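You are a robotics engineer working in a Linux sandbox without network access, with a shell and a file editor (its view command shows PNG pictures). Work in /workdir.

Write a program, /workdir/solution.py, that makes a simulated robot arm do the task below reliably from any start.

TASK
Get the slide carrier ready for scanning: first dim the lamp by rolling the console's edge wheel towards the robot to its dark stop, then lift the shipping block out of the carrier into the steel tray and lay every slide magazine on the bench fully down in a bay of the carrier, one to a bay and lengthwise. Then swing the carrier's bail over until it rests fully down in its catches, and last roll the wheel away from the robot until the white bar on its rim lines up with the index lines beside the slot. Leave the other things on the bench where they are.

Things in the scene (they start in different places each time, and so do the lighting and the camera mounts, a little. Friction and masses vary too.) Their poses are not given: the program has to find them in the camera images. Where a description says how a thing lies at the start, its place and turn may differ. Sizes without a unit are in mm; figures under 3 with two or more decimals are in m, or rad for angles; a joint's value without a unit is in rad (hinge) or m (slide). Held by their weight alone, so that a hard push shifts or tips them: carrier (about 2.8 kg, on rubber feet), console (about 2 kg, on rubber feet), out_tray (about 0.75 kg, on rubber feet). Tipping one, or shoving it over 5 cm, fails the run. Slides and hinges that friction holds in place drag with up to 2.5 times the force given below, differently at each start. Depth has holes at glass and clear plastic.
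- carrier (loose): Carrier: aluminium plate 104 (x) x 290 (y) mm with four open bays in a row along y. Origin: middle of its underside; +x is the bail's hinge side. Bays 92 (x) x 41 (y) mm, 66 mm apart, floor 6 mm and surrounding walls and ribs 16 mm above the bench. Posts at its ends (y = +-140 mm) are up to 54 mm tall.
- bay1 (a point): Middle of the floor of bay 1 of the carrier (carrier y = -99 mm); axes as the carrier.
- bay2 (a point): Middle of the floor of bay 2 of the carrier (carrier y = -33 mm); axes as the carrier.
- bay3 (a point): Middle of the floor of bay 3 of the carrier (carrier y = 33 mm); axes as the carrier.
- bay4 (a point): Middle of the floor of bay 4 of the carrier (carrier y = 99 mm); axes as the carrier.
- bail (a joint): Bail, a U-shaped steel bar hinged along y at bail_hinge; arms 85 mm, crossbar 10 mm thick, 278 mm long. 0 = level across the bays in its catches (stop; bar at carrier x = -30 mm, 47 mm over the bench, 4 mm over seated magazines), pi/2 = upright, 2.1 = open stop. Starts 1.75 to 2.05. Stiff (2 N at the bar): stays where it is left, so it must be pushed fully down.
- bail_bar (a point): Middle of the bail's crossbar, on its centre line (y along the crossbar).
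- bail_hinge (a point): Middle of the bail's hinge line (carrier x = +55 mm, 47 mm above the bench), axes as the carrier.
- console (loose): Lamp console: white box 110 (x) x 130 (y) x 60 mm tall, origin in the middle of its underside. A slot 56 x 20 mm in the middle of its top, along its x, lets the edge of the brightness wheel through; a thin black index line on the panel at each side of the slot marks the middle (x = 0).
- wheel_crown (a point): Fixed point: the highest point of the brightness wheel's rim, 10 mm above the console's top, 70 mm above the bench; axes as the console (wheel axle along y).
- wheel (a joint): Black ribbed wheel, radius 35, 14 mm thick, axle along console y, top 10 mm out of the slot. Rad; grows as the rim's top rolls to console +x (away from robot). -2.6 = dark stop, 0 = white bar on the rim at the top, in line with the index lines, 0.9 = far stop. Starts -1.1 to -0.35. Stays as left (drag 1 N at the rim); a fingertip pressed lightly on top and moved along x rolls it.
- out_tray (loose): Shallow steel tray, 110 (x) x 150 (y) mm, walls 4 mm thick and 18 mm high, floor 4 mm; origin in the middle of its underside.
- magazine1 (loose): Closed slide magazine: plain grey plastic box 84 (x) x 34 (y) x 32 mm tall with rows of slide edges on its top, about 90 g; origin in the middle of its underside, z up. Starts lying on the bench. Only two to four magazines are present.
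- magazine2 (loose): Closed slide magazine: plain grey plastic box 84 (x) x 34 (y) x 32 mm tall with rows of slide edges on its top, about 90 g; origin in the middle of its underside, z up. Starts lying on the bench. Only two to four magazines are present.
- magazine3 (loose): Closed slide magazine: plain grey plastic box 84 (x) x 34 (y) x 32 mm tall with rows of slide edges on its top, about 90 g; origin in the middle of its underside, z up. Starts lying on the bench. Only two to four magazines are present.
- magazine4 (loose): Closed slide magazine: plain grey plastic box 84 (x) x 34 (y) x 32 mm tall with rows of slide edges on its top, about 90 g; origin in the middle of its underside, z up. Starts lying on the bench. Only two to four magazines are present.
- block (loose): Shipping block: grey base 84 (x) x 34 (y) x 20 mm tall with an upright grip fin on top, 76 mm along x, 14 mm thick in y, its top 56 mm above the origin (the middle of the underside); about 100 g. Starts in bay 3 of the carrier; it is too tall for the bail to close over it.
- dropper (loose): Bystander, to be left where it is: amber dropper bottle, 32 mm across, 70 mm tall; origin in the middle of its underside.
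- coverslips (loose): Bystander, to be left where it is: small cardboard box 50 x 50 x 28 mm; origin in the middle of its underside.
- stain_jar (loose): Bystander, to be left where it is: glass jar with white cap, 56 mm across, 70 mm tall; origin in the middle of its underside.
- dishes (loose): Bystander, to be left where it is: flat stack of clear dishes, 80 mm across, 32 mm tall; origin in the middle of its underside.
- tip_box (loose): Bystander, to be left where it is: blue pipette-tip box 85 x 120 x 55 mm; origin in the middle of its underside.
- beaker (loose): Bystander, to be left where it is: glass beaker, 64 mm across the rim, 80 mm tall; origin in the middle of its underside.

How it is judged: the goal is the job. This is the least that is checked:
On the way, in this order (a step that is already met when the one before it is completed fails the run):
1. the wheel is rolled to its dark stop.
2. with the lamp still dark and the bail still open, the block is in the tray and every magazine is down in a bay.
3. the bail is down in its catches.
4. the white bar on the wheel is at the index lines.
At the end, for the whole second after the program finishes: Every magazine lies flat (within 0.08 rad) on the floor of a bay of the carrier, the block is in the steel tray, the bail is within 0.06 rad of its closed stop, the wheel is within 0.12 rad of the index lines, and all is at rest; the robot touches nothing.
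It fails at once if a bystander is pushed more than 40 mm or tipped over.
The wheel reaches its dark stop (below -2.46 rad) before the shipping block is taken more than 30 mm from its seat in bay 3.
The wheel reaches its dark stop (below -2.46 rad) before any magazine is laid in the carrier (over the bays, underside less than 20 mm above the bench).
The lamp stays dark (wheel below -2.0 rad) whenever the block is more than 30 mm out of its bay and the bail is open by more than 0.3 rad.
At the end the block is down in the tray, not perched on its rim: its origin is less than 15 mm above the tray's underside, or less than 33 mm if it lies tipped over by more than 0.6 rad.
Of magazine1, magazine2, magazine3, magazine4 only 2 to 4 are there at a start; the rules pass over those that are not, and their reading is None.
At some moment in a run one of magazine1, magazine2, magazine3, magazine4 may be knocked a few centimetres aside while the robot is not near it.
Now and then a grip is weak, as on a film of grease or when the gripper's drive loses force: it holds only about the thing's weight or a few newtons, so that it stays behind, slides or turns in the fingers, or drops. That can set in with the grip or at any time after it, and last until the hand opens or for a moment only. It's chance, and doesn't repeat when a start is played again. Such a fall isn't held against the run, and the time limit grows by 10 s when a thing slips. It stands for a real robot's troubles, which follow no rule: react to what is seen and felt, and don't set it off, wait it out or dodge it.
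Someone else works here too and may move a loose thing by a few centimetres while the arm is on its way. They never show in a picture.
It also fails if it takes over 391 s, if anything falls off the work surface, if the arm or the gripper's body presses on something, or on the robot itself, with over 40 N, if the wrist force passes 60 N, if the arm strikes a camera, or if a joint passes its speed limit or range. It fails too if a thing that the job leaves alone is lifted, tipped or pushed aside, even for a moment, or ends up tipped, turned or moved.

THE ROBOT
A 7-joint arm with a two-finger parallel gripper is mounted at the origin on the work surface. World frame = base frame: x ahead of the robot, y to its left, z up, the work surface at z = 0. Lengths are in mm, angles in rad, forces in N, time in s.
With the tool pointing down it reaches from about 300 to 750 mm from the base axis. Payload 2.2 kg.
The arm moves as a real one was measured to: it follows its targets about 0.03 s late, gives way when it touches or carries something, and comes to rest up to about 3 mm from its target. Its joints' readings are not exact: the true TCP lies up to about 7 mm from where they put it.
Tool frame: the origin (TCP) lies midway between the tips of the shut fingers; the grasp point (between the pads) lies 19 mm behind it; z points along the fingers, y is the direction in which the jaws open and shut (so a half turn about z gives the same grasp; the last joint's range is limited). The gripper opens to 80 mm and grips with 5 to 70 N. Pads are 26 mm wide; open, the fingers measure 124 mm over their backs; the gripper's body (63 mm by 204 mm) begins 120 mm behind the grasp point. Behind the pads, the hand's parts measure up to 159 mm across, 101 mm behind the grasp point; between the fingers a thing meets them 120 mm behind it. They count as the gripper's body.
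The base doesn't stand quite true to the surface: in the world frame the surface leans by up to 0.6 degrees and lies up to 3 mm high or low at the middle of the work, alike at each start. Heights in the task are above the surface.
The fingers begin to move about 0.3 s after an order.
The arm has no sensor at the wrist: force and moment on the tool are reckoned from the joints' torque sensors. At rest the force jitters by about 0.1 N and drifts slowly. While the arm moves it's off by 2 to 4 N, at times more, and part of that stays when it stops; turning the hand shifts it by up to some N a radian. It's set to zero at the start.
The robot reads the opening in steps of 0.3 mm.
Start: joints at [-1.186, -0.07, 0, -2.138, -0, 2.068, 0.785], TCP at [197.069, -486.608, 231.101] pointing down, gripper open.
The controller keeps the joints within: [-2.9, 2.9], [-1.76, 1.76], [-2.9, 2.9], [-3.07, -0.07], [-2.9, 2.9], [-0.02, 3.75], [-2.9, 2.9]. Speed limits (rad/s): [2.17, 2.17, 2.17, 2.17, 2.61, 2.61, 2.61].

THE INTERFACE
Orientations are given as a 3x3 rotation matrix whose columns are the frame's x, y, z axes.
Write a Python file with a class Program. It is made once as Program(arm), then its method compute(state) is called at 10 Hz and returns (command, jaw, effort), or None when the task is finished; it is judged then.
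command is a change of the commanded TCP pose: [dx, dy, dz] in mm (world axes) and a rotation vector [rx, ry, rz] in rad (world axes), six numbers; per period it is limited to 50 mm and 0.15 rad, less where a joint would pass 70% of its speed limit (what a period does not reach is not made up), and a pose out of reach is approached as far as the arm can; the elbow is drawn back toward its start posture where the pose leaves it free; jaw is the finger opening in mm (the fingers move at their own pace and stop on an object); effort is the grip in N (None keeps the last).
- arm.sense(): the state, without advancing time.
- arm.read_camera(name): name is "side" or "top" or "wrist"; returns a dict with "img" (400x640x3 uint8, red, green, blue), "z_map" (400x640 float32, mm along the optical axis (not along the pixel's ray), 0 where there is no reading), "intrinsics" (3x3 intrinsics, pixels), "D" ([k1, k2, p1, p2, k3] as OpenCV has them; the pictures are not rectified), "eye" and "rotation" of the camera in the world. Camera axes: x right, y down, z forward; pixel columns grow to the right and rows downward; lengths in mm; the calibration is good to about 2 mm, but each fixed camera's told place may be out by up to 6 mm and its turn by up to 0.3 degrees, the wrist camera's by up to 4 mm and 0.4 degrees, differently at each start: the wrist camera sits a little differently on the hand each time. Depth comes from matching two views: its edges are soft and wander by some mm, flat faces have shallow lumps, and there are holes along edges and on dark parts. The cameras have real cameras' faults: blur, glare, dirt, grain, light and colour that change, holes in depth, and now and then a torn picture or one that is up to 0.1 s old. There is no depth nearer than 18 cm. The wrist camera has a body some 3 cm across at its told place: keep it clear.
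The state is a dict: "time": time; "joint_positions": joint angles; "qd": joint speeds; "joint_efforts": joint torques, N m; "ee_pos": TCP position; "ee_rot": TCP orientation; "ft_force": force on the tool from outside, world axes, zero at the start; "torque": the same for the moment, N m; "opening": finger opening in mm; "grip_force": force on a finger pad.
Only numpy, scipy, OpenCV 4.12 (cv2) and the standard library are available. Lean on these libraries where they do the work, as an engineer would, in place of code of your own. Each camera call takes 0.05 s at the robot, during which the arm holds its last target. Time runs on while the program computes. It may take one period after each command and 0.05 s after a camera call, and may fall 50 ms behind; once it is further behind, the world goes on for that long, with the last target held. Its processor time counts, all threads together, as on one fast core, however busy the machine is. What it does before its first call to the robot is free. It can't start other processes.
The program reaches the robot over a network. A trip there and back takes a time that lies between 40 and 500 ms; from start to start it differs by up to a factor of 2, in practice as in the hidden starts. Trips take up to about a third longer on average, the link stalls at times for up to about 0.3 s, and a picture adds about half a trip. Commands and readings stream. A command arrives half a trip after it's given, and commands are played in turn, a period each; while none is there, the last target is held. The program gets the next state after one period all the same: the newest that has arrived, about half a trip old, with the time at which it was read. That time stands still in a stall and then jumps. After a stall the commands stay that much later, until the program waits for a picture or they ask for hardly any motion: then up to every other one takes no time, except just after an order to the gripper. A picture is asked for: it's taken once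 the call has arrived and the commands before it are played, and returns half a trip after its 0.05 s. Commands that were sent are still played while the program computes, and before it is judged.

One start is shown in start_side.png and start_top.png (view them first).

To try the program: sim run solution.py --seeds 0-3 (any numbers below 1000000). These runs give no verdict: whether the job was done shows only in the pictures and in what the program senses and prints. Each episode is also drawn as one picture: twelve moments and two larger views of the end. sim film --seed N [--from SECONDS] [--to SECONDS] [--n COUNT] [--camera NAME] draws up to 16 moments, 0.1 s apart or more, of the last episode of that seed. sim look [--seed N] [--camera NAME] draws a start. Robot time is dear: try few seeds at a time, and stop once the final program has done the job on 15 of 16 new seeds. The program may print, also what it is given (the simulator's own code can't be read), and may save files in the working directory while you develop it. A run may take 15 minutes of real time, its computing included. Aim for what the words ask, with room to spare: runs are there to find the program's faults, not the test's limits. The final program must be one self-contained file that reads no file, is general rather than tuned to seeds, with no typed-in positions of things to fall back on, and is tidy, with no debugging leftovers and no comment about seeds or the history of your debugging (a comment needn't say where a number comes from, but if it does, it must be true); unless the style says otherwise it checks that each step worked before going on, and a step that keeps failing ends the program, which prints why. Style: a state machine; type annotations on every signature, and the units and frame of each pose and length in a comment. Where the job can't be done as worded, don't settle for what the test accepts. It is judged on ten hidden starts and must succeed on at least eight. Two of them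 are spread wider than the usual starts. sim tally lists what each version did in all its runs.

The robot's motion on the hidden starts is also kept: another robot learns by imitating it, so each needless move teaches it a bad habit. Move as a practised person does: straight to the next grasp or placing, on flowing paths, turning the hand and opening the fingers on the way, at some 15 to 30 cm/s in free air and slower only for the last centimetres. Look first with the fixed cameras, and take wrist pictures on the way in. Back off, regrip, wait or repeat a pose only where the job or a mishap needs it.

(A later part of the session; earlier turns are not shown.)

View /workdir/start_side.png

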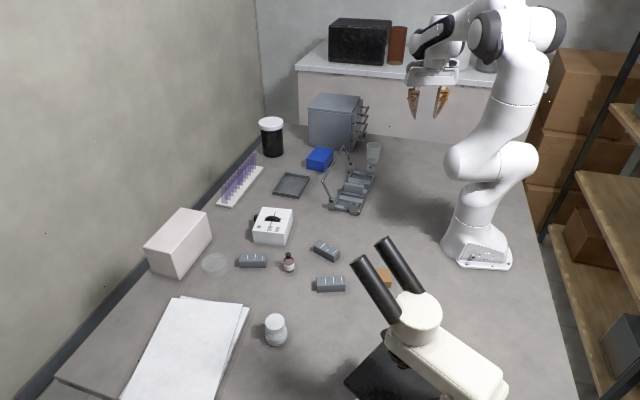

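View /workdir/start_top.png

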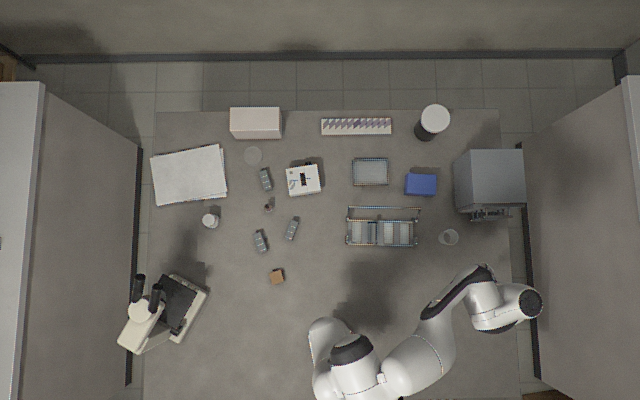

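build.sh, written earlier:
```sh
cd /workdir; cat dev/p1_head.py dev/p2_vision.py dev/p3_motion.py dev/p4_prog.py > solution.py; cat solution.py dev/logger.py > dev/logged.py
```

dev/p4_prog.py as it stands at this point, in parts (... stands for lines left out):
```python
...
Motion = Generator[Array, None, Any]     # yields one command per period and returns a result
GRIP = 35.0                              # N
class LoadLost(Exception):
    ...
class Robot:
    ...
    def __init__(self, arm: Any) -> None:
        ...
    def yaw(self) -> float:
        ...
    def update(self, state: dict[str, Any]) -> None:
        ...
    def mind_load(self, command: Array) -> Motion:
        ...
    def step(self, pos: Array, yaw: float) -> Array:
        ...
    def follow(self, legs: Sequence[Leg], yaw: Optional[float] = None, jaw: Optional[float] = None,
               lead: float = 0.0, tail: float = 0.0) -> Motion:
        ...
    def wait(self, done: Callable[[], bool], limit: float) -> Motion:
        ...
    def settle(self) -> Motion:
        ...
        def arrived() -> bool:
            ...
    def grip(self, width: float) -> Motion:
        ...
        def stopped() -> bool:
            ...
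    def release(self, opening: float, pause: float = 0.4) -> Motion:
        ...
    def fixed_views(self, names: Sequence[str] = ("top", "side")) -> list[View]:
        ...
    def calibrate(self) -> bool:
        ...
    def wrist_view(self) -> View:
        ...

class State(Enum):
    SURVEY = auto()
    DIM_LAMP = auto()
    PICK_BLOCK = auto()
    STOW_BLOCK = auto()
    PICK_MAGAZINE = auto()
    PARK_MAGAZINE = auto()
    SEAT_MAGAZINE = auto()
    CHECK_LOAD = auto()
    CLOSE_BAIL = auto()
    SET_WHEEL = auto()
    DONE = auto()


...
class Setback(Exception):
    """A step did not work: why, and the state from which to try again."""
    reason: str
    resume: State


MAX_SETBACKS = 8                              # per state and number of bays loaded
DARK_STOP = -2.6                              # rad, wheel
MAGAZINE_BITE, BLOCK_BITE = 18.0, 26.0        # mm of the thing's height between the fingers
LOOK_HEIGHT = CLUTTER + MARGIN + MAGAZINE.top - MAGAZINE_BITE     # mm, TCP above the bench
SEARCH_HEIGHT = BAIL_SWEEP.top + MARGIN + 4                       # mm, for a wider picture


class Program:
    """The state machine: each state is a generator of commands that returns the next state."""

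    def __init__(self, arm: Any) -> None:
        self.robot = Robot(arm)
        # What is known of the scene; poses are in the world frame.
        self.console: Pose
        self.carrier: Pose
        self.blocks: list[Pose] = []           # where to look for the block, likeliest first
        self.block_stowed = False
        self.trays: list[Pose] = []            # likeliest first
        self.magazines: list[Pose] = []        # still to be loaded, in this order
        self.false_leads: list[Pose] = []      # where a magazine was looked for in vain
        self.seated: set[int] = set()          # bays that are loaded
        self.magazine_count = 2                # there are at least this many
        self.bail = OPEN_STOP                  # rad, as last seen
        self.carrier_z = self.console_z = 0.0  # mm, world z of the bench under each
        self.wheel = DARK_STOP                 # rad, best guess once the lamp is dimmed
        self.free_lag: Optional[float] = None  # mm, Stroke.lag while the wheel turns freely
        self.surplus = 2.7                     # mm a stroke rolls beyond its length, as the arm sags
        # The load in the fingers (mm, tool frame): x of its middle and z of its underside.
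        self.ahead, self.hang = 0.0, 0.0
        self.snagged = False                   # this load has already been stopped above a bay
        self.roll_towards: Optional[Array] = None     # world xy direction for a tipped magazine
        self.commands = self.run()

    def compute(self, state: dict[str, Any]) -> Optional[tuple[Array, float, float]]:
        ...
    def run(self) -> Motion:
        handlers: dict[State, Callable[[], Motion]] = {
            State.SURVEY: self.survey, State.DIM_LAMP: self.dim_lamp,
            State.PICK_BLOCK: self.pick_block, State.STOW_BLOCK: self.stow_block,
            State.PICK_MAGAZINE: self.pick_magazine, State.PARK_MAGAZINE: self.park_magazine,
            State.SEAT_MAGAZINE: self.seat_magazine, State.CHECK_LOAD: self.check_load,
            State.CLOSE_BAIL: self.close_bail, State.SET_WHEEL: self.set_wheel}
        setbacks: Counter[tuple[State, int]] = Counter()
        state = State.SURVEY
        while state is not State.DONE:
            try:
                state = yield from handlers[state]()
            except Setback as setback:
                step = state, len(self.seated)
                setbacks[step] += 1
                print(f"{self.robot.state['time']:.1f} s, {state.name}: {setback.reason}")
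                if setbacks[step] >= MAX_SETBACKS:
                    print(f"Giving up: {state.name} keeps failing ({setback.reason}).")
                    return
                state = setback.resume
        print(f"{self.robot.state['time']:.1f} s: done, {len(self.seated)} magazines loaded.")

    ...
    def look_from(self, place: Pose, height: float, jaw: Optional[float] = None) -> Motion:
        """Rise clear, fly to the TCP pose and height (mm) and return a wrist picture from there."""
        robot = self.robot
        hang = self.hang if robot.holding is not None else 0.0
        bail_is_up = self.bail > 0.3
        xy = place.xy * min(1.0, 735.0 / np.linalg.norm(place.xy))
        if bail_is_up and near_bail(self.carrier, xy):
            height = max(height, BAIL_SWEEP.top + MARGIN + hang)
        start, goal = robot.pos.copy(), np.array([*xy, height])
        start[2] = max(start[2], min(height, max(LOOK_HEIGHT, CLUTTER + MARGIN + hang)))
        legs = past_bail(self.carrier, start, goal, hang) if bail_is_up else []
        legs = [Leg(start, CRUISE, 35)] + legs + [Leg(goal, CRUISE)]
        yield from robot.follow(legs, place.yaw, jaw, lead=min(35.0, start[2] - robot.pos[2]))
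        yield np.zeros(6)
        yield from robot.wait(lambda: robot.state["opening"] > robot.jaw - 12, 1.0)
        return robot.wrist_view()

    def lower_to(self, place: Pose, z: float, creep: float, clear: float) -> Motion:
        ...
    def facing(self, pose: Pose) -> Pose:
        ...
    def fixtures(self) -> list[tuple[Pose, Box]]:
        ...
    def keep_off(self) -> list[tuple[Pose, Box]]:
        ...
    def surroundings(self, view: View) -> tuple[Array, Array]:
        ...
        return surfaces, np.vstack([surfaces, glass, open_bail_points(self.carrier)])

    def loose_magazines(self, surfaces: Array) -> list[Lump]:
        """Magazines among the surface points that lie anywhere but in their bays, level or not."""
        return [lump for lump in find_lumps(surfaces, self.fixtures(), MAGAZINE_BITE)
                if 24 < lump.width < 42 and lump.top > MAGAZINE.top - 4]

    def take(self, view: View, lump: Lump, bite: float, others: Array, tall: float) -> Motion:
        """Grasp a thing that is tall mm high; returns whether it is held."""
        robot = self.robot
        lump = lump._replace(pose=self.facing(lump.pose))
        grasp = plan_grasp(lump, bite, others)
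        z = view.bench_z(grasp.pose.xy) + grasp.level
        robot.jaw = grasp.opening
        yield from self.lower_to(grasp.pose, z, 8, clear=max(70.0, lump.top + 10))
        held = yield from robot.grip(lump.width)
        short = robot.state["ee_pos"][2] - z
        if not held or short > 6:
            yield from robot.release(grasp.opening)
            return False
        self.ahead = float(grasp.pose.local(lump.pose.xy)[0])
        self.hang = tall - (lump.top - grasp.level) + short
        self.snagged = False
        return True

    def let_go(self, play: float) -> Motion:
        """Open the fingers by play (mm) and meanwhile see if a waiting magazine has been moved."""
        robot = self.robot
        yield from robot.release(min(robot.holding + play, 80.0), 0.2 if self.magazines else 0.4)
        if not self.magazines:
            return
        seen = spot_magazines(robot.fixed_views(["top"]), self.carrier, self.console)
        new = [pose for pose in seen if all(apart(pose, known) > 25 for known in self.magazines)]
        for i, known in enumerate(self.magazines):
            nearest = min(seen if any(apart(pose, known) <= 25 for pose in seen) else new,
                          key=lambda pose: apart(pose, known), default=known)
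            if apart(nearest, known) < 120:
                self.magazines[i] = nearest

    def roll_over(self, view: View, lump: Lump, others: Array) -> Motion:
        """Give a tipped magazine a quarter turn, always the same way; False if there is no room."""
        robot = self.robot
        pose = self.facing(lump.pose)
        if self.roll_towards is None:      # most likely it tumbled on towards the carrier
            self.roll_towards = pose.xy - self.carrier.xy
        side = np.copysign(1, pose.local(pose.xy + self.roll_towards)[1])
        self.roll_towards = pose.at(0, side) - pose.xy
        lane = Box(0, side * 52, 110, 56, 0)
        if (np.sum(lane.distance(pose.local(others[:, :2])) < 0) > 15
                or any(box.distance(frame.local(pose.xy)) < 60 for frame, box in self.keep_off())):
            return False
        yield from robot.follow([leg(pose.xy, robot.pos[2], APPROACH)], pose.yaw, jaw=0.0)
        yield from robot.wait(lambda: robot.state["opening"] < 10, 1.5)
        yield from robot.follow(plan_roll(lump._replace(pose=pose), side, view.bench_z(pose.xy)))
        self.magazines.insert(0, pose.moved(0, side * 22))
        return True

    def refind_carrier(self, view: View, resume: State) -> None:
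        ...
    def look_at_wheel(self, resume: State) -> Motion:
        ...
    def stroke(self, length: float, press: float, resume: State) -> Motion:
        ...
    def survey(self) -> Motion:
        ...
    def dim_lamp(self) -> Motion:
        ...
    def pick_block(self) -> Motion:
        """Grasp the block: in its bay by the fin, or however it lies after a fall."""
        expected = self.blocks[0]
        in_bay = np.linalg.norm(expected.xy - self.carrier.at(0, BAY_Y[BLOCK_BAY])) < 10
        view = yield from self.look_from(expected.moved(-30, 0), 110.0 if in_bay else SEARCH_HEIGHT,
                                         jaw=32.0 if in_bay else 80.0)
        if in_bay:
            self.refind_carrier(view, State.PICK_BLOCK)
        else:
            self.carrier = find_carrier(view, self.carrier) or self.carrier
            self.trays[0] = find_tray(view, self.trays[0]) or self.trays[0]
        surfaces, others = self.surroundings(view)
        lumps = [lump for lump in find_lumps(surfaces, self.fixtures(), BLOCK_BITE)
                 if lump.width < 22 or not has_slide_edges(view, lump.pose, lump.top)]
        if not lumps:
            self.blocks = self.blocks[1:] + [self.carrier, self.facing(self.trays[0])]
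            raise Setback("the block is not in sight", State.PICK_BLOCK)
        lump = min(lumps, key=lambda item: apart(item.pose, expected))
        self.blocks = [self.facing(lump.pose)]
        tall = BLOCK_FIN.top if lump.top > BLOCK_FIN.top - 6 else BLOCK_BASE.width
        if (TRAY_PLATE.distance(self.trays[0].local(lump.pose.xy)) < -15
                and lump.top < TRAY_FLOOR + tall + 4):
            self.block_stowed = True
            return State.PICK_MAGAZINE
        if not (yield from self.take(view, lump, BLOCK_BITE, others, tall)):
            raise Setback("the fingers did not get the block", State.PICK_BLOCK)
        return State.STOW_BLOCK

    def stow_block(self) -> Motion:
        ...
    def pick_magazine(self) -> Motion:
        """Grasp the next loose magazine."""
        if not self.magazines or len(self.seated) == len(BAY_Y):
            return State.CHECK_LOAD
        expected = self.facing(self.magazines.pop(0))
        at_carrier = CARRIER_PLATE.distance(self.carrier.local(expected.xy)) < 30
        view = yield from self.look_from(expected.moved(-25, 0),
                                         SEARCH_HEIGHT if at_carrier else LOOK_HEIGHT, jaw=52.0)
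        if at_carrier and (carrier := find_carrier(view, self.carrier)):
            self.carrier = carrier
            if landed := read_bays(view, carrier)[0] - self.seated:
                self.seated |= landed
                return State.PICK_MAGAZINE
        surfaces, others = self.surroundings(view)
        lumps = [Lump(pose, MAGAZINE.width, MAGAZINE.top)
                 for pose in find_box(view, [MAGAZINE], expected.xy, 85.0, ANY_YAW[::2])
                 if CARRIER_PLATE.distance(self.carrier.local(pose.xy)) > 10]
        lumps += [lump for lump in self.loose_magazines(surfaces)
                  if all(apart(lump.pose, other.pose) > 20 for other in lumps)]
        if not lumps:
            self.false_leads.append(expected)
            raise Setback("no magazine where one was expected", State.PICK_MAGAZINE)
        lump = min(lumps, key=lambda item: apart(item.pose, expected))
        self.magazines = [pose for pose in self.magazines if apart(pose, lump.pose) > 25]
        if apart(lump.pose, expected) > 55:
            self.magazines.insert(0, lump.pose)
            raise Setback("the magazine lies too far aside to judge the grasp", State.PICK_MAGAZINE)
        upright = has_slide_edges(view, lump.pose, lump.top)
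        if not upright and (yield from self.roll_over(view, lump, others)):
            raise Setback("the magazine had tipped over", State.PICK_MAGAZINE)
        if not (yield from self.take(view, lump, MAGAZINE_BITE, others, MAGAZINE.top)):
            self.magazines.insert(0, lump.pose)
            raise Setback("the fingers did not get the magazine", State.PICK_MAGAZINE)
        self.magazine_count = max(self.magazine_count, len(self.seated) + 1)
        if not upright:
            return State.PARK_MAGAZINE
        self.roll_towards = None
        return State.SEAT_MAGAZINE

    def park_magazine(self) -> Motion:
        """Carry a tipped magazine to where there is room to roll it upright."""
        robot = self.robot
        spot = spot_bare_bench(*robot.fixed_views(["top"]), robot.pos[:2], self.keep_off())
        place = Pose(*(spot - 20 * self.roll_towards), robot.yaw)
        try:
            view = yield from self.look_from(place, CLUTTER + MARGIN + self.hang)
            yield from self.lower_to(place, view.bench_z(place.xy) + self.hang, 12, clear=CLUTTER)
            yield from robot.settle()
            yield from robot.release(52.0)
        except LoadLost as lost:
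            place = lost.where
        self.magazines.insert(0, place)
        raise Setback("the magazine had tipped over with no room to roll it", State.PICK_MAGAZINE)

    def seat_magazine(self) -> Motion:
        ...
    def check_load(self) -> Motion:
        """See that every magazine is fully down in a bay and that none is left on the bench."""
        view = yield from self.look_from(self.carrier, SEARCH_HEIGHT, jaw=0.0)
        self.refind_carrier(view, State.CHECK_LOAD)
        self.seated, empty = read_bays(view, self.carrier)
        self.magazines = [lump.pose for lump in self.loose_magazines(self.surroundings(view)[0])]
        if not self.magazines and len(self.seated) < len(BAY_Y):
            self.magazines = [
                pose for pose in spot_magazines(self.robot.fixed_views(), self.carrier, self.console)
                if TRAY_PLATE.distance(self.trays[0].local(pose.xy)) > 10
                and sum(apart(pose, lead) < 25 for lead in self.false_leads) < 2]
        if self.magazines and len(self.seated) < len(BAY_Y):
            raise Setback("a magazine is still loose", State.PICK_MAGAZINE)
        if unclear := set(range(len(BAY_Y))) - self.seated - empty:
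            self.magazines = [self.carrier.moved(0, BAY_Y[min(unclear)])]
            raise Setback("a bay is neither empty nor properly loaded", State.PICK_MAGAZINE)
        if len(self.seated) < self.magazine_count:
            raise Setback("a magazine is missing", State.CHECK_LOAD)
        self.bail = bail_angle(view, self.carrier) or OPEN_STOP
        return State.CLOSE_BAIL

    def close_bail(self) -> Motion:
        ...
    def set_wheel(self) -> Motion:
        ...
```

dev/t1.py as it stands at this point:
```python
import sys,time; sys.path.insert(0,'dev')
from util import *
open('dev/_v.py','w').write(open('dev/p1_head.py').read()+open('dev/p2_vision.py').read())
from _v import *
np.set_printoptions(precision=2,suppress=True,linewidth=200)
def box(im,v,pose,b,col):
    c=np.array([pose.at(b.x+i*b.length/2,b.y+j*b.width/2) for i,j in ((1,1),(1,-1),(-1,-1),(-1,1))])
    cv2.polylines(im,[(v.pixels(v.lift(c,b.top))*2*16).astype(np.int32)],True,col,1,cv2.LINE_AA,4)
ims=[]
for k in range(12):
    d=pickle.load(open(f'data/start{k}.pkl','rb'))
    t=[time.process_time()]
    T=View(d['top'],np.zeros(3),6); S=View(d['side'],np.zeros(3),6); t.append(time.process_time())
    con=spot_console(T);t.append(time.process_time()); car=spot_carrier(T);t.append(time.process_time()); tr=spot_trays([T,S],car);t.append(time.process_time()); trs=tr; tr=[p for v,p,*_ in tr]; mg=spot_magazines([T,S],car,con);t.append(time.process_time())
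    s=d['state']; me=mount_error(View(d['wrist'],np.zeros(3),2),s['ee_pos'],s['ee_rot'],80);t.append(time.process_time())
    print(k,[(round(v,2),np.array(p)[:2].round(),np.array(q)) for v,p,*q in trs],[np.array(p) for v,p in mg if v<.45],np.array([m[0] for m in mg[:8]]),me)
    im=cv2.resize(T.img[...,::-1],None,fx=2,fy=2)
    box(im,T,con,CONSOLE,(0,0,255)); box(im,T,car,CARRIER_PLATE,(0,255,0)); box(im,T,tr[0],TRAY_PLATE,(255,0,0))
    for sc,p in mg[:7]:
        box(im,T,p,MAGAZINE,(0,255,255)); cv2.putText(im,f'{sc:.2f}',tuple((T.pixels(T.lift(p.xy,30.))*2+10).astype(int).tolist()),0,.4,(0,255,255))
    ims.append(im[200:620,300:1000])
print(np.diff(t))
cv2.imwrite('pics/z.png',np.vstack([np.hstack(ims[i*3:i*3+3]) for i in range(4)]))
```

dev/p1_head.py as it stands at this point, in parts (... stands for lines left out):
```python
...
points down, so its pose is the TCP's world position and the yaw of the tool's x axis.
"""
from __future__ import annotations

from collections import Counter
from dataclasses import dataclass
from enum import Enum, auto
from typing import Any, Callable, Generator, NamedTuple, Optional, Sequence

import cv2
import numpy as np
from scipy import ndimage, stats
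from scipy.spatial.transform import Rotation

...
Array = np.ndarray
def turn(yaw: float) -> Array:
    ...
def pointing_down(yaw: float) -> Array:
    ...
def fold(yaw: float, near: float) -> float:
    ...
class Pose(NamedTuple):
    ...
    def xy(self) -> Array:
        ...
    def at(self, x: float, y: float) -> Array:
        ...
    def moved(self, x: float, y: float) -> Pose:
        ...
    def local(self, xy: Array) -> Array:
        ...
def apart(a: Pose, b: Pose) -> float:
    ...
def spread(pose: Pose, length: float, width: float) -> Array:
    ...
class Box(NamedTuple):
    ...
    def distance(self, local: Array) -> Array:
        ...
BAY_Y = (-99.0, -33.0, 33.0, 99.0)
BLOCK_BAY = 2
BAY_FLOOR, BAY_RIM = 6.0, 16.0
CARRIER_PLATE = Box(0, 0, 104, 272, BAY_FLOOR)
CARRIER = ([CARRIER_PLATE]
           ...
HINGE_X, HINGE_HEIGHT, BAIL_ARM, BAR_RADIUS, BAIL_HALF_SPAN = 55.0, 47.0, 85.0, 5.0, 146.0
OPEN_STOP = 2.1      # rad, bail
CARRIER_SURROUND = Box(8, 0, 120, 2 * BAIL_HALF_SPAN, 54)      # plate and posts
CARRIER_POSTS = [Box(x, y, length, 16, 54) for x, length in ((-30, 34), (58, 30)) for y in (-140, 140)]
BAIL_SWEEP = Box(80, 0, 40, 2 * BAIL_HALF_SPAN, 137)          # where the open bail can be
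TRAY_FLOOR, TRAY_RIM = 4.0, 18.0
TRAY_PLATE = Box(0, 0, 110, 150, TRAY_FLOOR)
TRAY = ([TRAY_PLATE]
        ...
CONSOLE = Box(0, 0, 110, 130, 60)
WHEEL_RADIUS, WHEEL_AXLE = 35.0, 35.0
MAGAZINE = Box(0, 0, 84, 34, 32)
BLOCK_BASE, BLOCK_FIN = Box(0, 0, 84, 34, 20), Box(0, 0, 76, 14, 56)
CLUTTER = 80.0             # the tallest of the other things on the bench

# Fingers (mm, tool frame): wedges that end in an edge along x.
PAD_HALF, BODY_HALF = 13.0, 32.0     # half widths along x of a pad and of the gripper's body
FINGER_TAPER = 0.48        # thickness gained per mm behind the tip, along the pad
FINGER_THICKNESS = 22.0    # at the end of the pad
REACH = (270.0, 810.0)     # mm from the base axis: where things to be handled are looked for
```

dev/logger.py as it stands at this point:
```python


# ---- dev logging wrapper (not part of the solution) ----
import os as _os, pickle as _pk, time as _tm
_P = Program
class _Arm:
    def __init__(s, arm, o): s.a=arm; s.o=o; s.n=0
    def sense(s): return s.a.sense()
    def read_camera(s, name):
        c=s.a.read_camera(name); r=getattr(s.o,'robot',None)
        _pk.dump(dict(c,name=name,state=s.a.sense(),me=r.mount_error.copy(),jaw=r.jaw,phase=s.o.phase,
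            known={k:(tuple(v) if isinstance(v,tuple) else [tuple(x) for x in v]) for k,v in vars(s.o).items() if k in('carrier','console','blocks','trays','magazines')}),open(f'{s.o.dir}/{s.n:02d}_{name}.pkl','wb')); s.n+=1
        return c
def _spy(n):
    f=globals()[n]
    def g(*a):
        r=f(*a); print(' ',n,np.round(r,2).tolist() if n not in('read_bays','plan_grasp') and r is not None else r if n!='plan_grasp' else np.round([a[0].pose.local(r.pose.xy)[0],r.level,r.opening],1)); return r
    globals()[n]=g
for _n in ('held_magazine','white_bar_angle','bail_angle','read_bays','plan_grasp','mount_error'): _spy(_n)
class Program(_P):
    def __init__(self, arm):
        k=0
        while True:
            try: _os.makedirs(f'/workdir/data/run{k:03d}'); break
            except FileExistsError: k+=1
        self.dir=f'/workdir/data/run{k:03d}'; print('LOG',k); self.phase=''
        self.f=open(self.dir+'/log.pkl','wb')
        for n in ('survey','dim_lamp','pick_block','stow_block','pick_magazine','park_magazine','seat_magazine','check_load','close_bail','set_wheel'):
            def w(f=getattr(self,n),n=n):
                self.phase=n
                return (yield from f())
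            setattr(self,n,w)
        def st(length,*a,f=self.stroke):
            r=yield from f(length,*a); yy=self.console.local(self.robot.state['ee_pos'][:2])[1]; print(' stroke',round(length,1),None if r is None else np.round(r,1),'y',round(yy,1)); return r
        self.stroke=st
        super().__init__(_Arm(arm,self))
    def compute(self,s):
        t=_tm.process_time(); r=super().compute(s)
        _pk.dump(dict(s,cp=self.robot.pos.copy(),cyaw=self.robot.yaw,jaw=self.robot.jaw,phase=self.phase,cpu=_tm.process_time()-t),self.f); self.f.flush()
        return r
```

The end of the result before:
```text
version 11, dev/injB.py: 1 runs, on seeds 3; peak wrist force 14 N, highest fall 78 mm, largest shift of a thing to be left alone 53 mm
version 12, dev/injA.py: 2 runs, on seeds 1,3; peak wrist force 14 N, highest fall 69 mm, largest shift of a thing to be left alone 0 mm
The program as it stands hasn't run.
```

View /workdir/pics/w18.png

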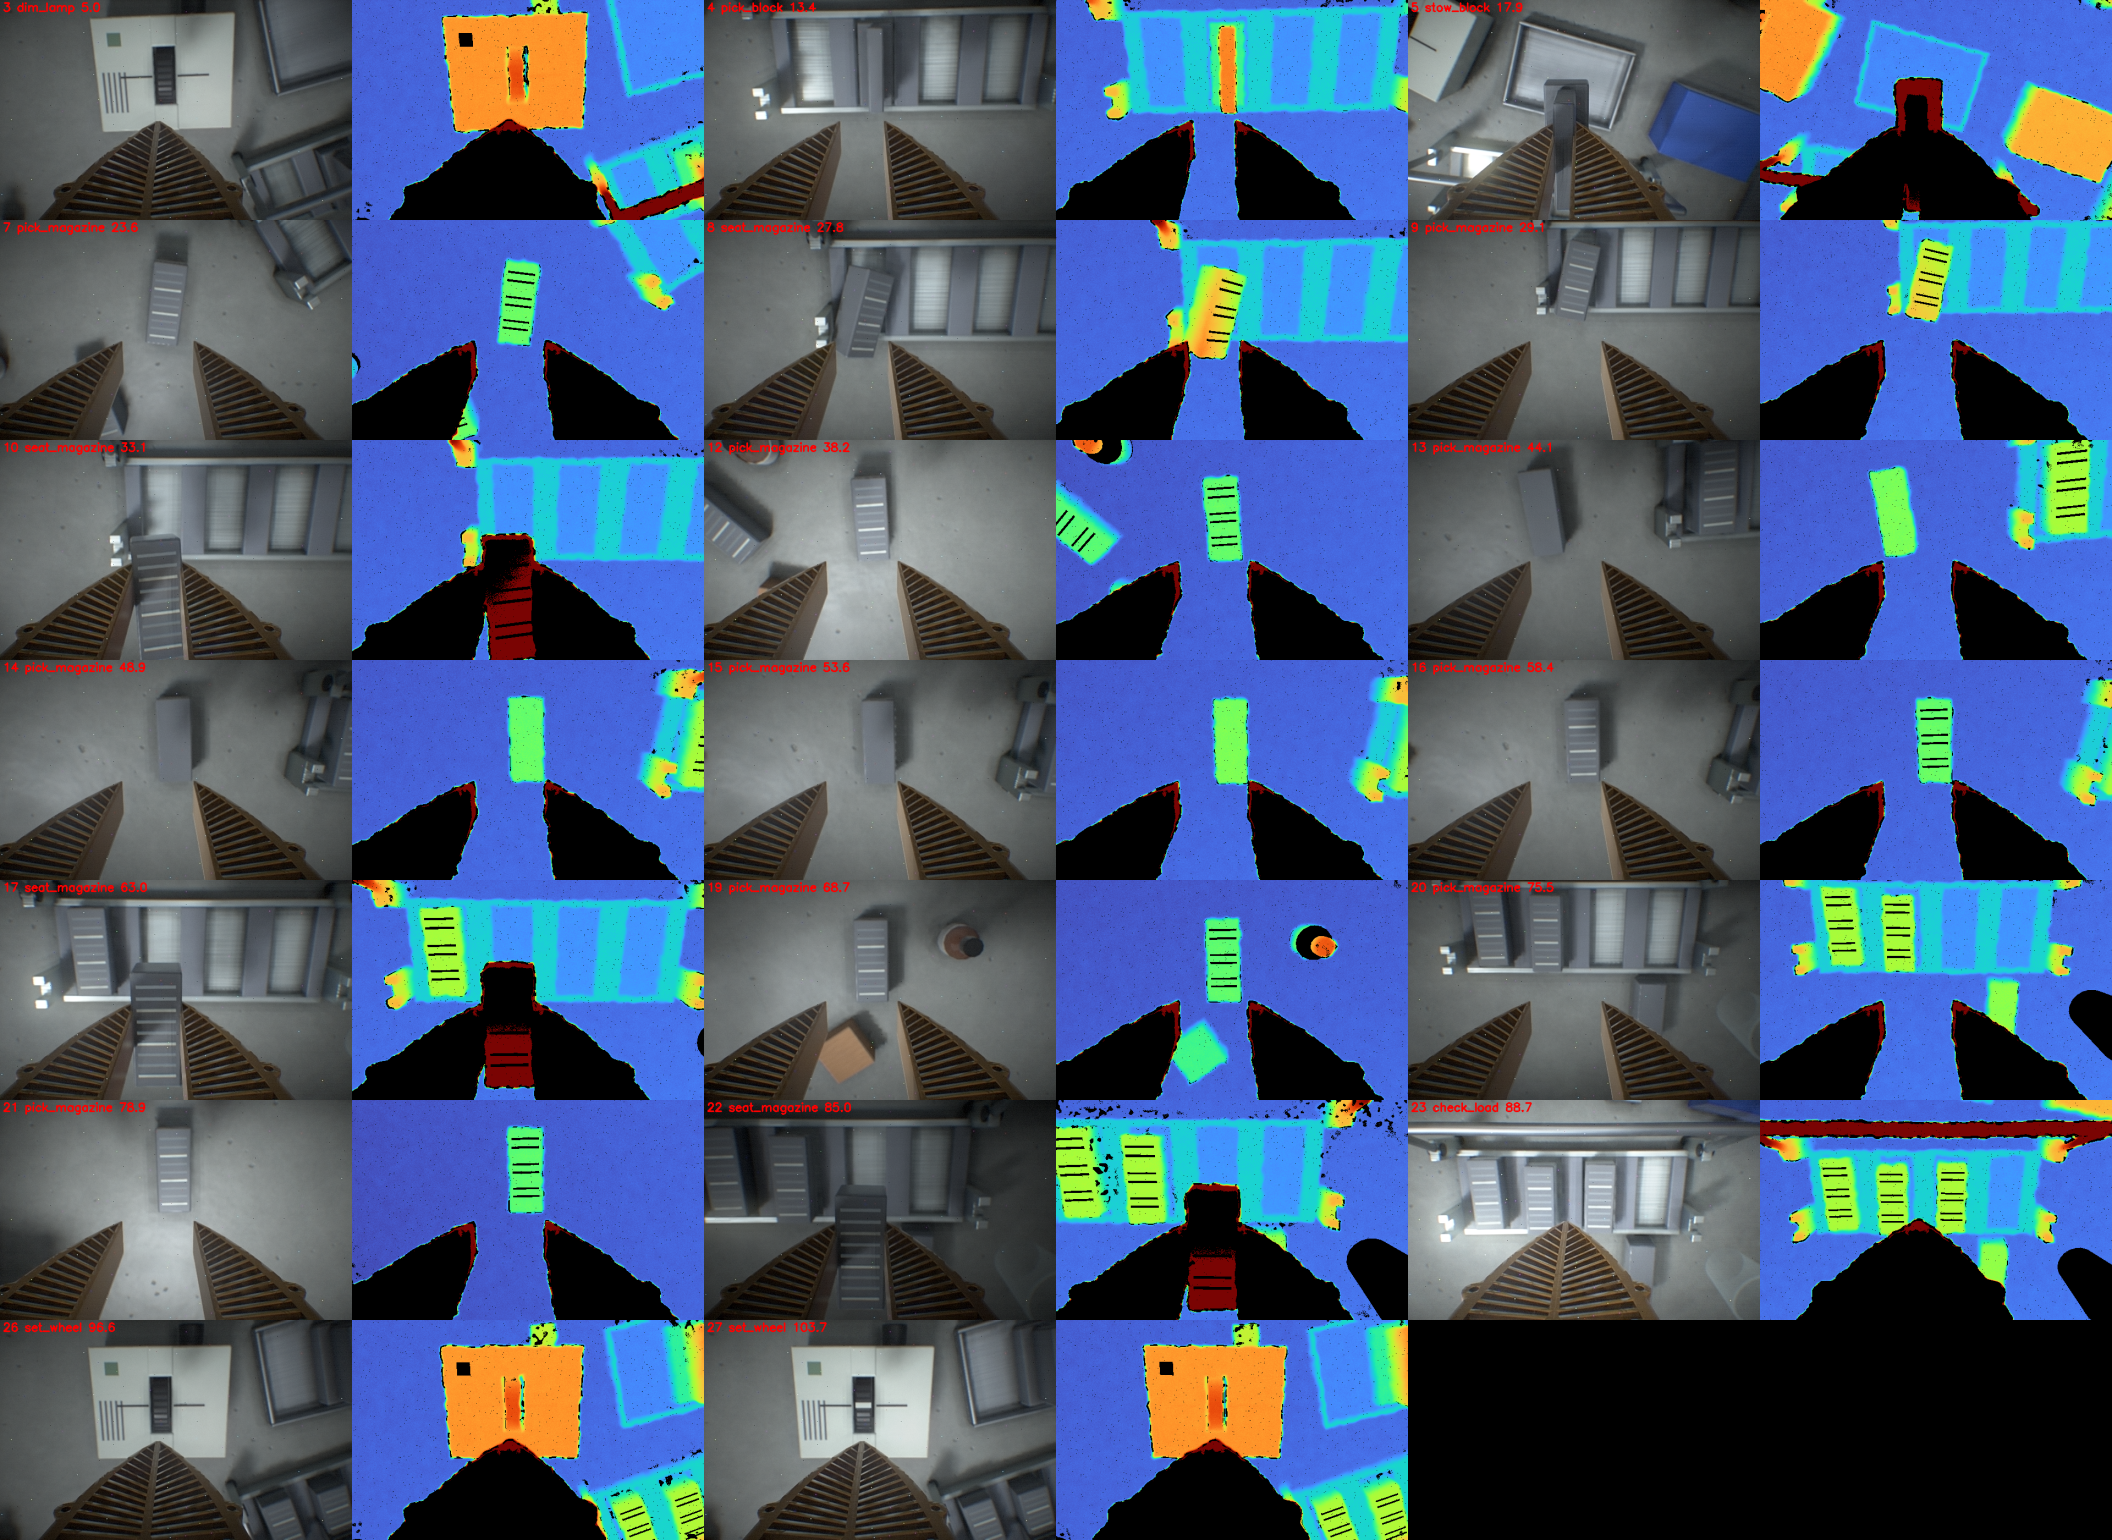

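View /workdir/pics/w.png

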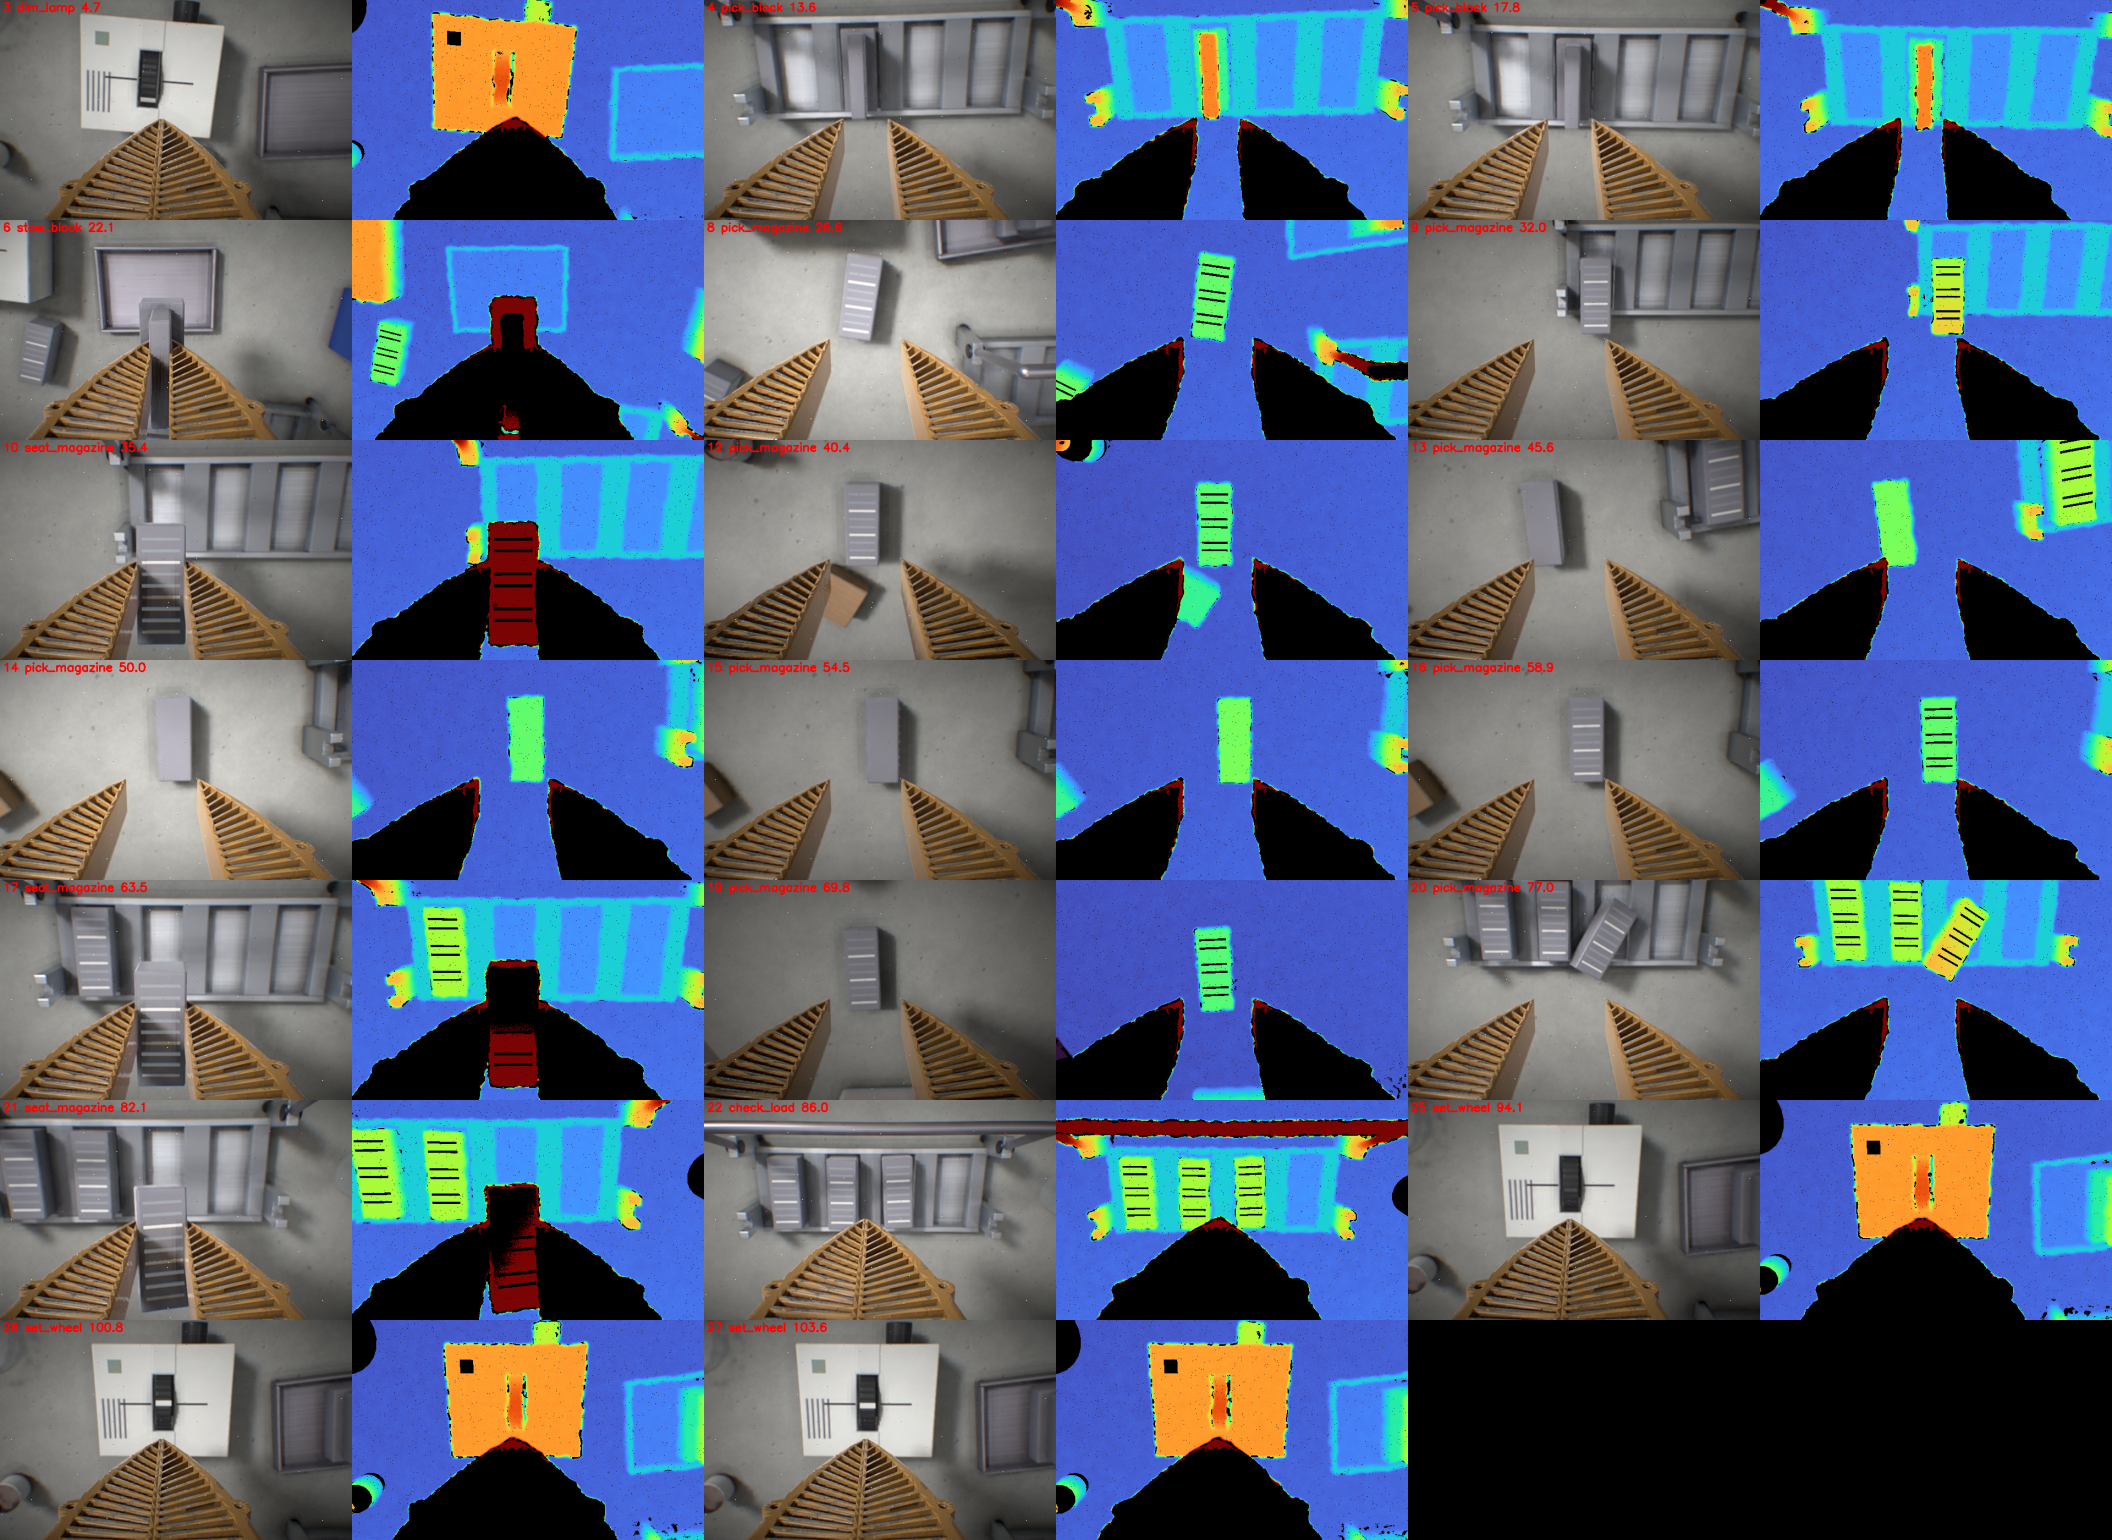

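```bash
cd /workdir && python3 - <<'E'
def sub(path,a,b):
    s=open(path).read(); assert s.count(a)==1,(path,a,s.count(a)); open(path,'w').write(s.replace(a,b))
def between(path,a,b,new):
    s=open(path).read(); i=s.index(a); j=s.index(b,i); open(path,'w').write(s[:i]+new+s[j:])
P='dev/p4_prog.py'
sub(P,"""        if self.roll_towards is None:      # most likely it tumbled on towards the carrier
            self.roll_towards = pose.xy - self.carrier.xy
""","""        if self.roll_towards is None:
            self.roll_towards = self.carrier.xy - pose.xy
""")
sub(P,"        self.magazine_count = 2                # there are at least this many\n",
"        self.taken = 0                         # different magazines that have been in the fingers\n")
sub(P,"        self.false_leads: list[Pose] = []      # where a magazine was looked for in vain\n",
"        self.false_leads: list[Pose] = []      # where a magazine was looked for in vain\n        self.vantages = cycle(VANTAGES)\n")
sub(P,"""SEARCH_HEIGHT = BAIL_SWEEP.top + MARGIN + 4                       # mm, for a wider picture
""","""WIDE_HEIGHT = BAIL_SWEEP.top + MARGIN + 4                         # mm, for a wider picture
SEARCH_HEIGHT = 260.0                                             # mm, for the widest
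VANTAGES = ((-130, 0), (-60, 170), (-60, -170), (60, 0))          # mm, from a lost thing's pose
""")
s=open(P).read(); i=s.index("class Program"); s=s[:i]+s[i:].replace("SEARCH_HEIGHT","WIDE_HEIGHT"); open(P,'w').write(s)
sub('dev/p1_head.py',"from typing","from itertools import cycle\nfrom typing")
sub(P,"        xy = place.xy * min(1.0, 735.0 / np.linalg.norm(place.xy))\n","        xy = place.xy * np.clip(1.0, *np.divide(HAND_REACH, np.linalg.norm(place.xy)))\n")
sub('dev/p1_head.py',"REACH = (270.0, 810.0) ","HAND_REACH = (300.0, 735.0)     # mm from the base axis: where the hand goes to look\nREACH = (270.0, 810.0) ")
sub(P,"    PARK_MAGAZINE = auto()\n","    FIND_MAGAZINE = auto()\n    PARK_MAGAZINE = auto()\n")
between(P,"            State.PICK_MAGAZINE: self.pick_magazine","        setbacks:","""            State.PICK_MAGAZINE: self.pick_magazine, State.FIND_MAGAZINE: self.find_magazine,
            State.PARK_MAGAZINE: self.park_magazine, State.SEAT_MAGAZINE: self.seat_magazine,
            State.CHECK_LOAD: self.check_load, State.CLOSE_BAIL: self.close_bail,
            State.SET_WHEEL: self.set_wheel}
""")
sub(P,"""        view = yield from self.look_from(expected.moved(-25, 0),
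                                         WIDE_HEIGHT if at_carrier else LOOK_HEIGHT, jaw=52.0)
""","""        back, height = (40, WIDE_HEIGHT) if at_carrier else (25, LOOK_HEIGHT)
        view = yield from self.look_from(expected.moved(-back, 0), height, jaw=52.0)
""")
sub(P,"""        if not lumps:
            self.false_leads.append(expected)
            raise Setback("no magazine where one was expected", State.PICK_MAGAZINE)
""","""        dropped = len(self.seated) < self.taken
        if dropped:      # it must not be mixed up with one that is still waiting
            lumps = [lump for lump in lumps if self.is_new(lump.pose)]
        if not lumps:
            self.false_leads.append(expected)
            raise Setback("no magazine where one was expected",
                          State.FIND_MAGAZINE if dropped else State.PICK_MAGAZINE)
""")
sub(P,"        self.magazine_count = max(self.magazine_count, len(self.seated) + 1)\n","        self.taken = max(self.taken, len(self.seated) + 1)\n")
sub(P,"""    def park_magazine(self)""",'''    def find_magazine(self) -> Motion:
        """Search for a missing magazine from high up, from another side each time."""
        lost = self.facing(self.false_leads[-1] if self.false_leads else self.carrier)
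        view = yield from self.look_from(lost.moved(*next(self.vantages)), SEARCH_HEIGHT, jaw=0.0)
        found = [lump.pose for lump in self.loose_magazines(self.surroundings(view)[0])]
        found = [pose for pose in found + self.spot_loose() if self.is_new(pose)]
        if not found:
            raise Setback("a magazine is missing", State.FIND_MAGAZINE)
        self.magazines.insert(0, min(found, key=lambda pose: apart(pose, lost)))
        return State.PICK_MAGAZINE

    def park_magazine(self)''')
sub(P,"""    def take(self""",'''    def spot_loose(self) -> list[Pose]:
        """Loose magazines in the fixed cameras, but none where it was twice looked for in vain."""
        return [pose for pose in spot_magazines(self.robot.fixed_views(), self.carrier, self.console)
                if TRAY_PLATE.distance(self.trays[0].local(pose.xy)) > 10
                and sum(apart(pose, lead) < 25 for lead in self.false_leads) < 2]

    def is_new(self, pose: Pose) -> bool:
        """Whether a magazine at this pose is none of those known to be waiting."""
        return all(apart(pose, known) > 25 for known in self.magazines)

    def take(self''')
between(P,"            self.magazines = [\n                pose for pose in spot_magazines","        if self.magazines and len","            self.magazines = self.spot_loose()\n")
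sub(P,"""        if len(self.seated) < self.magazine_count:
            raise Setback("a magazine is missing", State.CHECK_LOAD)
""","""        if len(self.seated) < max(self.taken, FEWEST_MAGAZINES):
            raise Setback("a magazine is missing", State.FIND_MAGAZINE)
""")
sub(P,"DARK_STOP = ","FEWEST_MAGAZINES = 2\nDARK_STOP = ")
sub(P,"        new = [pose for pose in seen if all(apart(pose, known) > 25 for known in self.magazines)]\n","        new = [pose for pose in seen if self.is_new(pose)]\n")
sub(P,"        self.magazines.insert(0, pose.moved(0, side * 22))","        self.magazines.insert(0, pose.moved(0, side * 15))")
sub('dev/logger.py',"'park_magazine','seat","'park_magazine','find_magazine','seat")
E
sh dev/build.sh
cat dev/logged.py dev/inject.py > dev/injA.py; echo "Program.PLAN=[('seat_magazine',lambda x,y,z,n:n==0 and y<260 and z>100),('seat_magazine',lambda x,y,z,n:n==1 and y<330 and z>100),('seat_magazine',lambda x,y,z,n:n==2 and y<110 and z>100)]" >> dev/injA.py
sim run dev/injA.py --seeds 1,2 2>&1 | tail -150
```

```text
seed 1: ran (145.52 s, 1.16 s of it while the program computed)
  peaks (forces smoothed over 0.04 s; joint_speed as a share of its limit): {'wrist_N': 15.87, 'joint_speed': 0.53}; upsets: ['magazine3 knocked at 39.1 s']
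  printed:
    LOG 20
      mount_error [2.75, 2.5, 0.0]
     stroke -36.0 [-31.3   2.2  -0.5  68.2] y -0.4
     stroke -36.0 [-29.6   5.5   2.4  70.1] y -0.1
     stroke -36.0 [-25.4   6.2   5.6  69.5] y 0.1
      plan_grasp [ 3.  36.2 31.6]
      plan_grasp [ 3. 14. 52.]
      INJECT drop 26.9 23 221 105
    27.9 s, SEAT_MAGAZINE: the magazine slipped out of the fingers
      read_bays (set(), {1, 2, 3})
    29.0 s, PICK_MAGAZINE: the magazine lies too far aside to judge the grasp
      plan_grasp [ 3. 14. 52.]
    38.2 s, PARK_MAGAZINE: the magazine had tipped over with no room to roll it
    42.7 s, PICK_MAGAZINE: the magazine had tipped over
    47.5 s, PICK_MAGAZINE: the magazine had tipped over
      plan_grasp [ 3. 14. 52.]
      held_magazine [-3.0, 13.37]
      plan_grasp [ 3. 14. 52.]
      INJECT drop 62.7 -37 312 106
    63.7 s, SEAT_MAGAZINE: the magazine slipped out of the fingers
    68.2 s, PICK_MAGAZINE: the magazine had tipped over
      plan_grasp [ 3. 14. 52.]
      held_magazine [-3.25, 13.35]
      plan_grasp [ 3. 14. 52.]
      INJECT drop 84.5 -17 85 106
    85.5 s, SEAT_MAGAZINE: the magazine slipped out of the fingers
      read_bays ({2, 3}, {1})
    86.4 s, PICK_MAGAZINE: the magazine lies too far aside to judge the grasp
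      read_bays ({2}, {0, 1})
      plan_grasp [ 3.  32.3 48.8]
    95.4 s, PARK_MAGAZINE: the magazine had tipped over with no room to roll it
    99.8 s, PICK_MAGAZINE: the magazine had tipped over
      plan_grasp [ 3. 14. 52.]
    104.8 s, SEAT_MAGAZINE: the magazine slipped out of the fingers
      plan_grasp [ 3. 14. 52.]
      held_magazine [-3.5, 13.4]
      plan_grasp [ 3. 14. 52.]
      held_magazine [-3.75, 12.74]
      read_bays ({0, 1, 2, 3}, set())
      bail_angle 1.84
     stroke 27.6 [29.   0.4 -1.1 69.7] y -0.1
     stroke 29.6 [31.8  2.  -1.2 69.9] y -0.2
     stroke 28.0 [30.8  1.8 -1.5 70. ] y -0.0
      white_bar_angle 0.07
     stroke -5.7 [-1.2  2.2  2.8 70.1] y 0.5
      white_bar_angle -0.01
    143.6 s: done, 4 magazines loaded.
seed 2: ran (124.28 s, 1.09 s of it while the program computed)
  peaks (forces smoothed over 0.04 s; joint_speed as a share of its limit): {'wrist_N': 16.08, 'joint_speed': 0.51}; upsets: ['magazine2 was moved 19 mm at 7.2 s', 'magazine4 knocked at 53.3 s']
  printed:
    LOG 21
      mount_error [3.38, -1.25, 0.0]
     stroke -36.0 [-31.8   0.2  -0.9  68.8] y -0.1
     stroke -36.0 [-30.    3.7   2.5  70.2] y 0.1
     stroke -36.0 [-25.6   5.2   5.5  69.5] y 0.7
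      plan_grasp [ 3.  36.  31.7]
      plan_grasp [ 3. 14. 52.]
      INJECT drop 26.8 17 193 105
    27.8 s, SEAT_MAGAZINE: the magazine slipped out of the fingers
      read_bays (set(), {1, 3})
    28.7 s, PICK_MAGAZINE: the magazine lies too far aside to judge the grasp
      read_bays (set(), {0, 1, 3})
      plan_grasp [ 3.  32.3 48.7]
    38.4 s, PARK_MAGAZINE: the magazine had tipped over with no room to roll it
    42.9 s, PICK_MAGAZINE: the magazine had tipped over
      plan_grasp [ 3. 14. 52.]
      held_magazine [-2.75, 13.75]
      plan_grasp [ 3. 14. 52.]
      INJECT drop 57.4 -33 311 106
    58.5 s, SEAT_MAGAZINE: the magazine slipped out of the fingers
      plan_grasp [ 3. 14. 52.]
      held_magazine [-2.0, 13.89]
      plan_grasp [ 3. 14. 52.]
      INJECT drop 75.2 -29 87 106
    76.2 s, SEAT_MAGAZINE: the magazine slipped out of the fingers
      read_bays ({2, 3}, {0})
    77.2 s, PICK_MAGAZINE: the magazine lies too far aside to judge the grasp
      read_bays (set(), {0, 1})
      plan_grasp [ 3.  30.3 50.2]
    87.7 s, PARK_MAGAZINE: the magazine had tipped over with no room to roll it
    92.2 s, PICK_MAGAZINE: the magazine had tipped over
    97.0 s, PICK_MAGAZINE: the magazine had tipped over
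      plan_grasp [ 3. 14. 52.]
      held_magazine [-2.5, 13.5]
      read_bays ({1, 2, 3}, {0})
      bail_angle 1.81
     stroke 27.6 [29.6  0.8 -2.  70.5] y 0.1
     stroke 28.8 [31.9  0.7 -1.8 70.1] y -0.1
     stroke 26.4 [28.6  1.2 -1.6 70. ] y -0.1
      white_bar_angle 0.03
    122.3 s: done, 3 magazines loaded.
seed 1 drawn, picture: /workdir/pics/film_37_1.png
seed 2 drawn, picture: /workdir/pics/film_37_2.png
2 run
```

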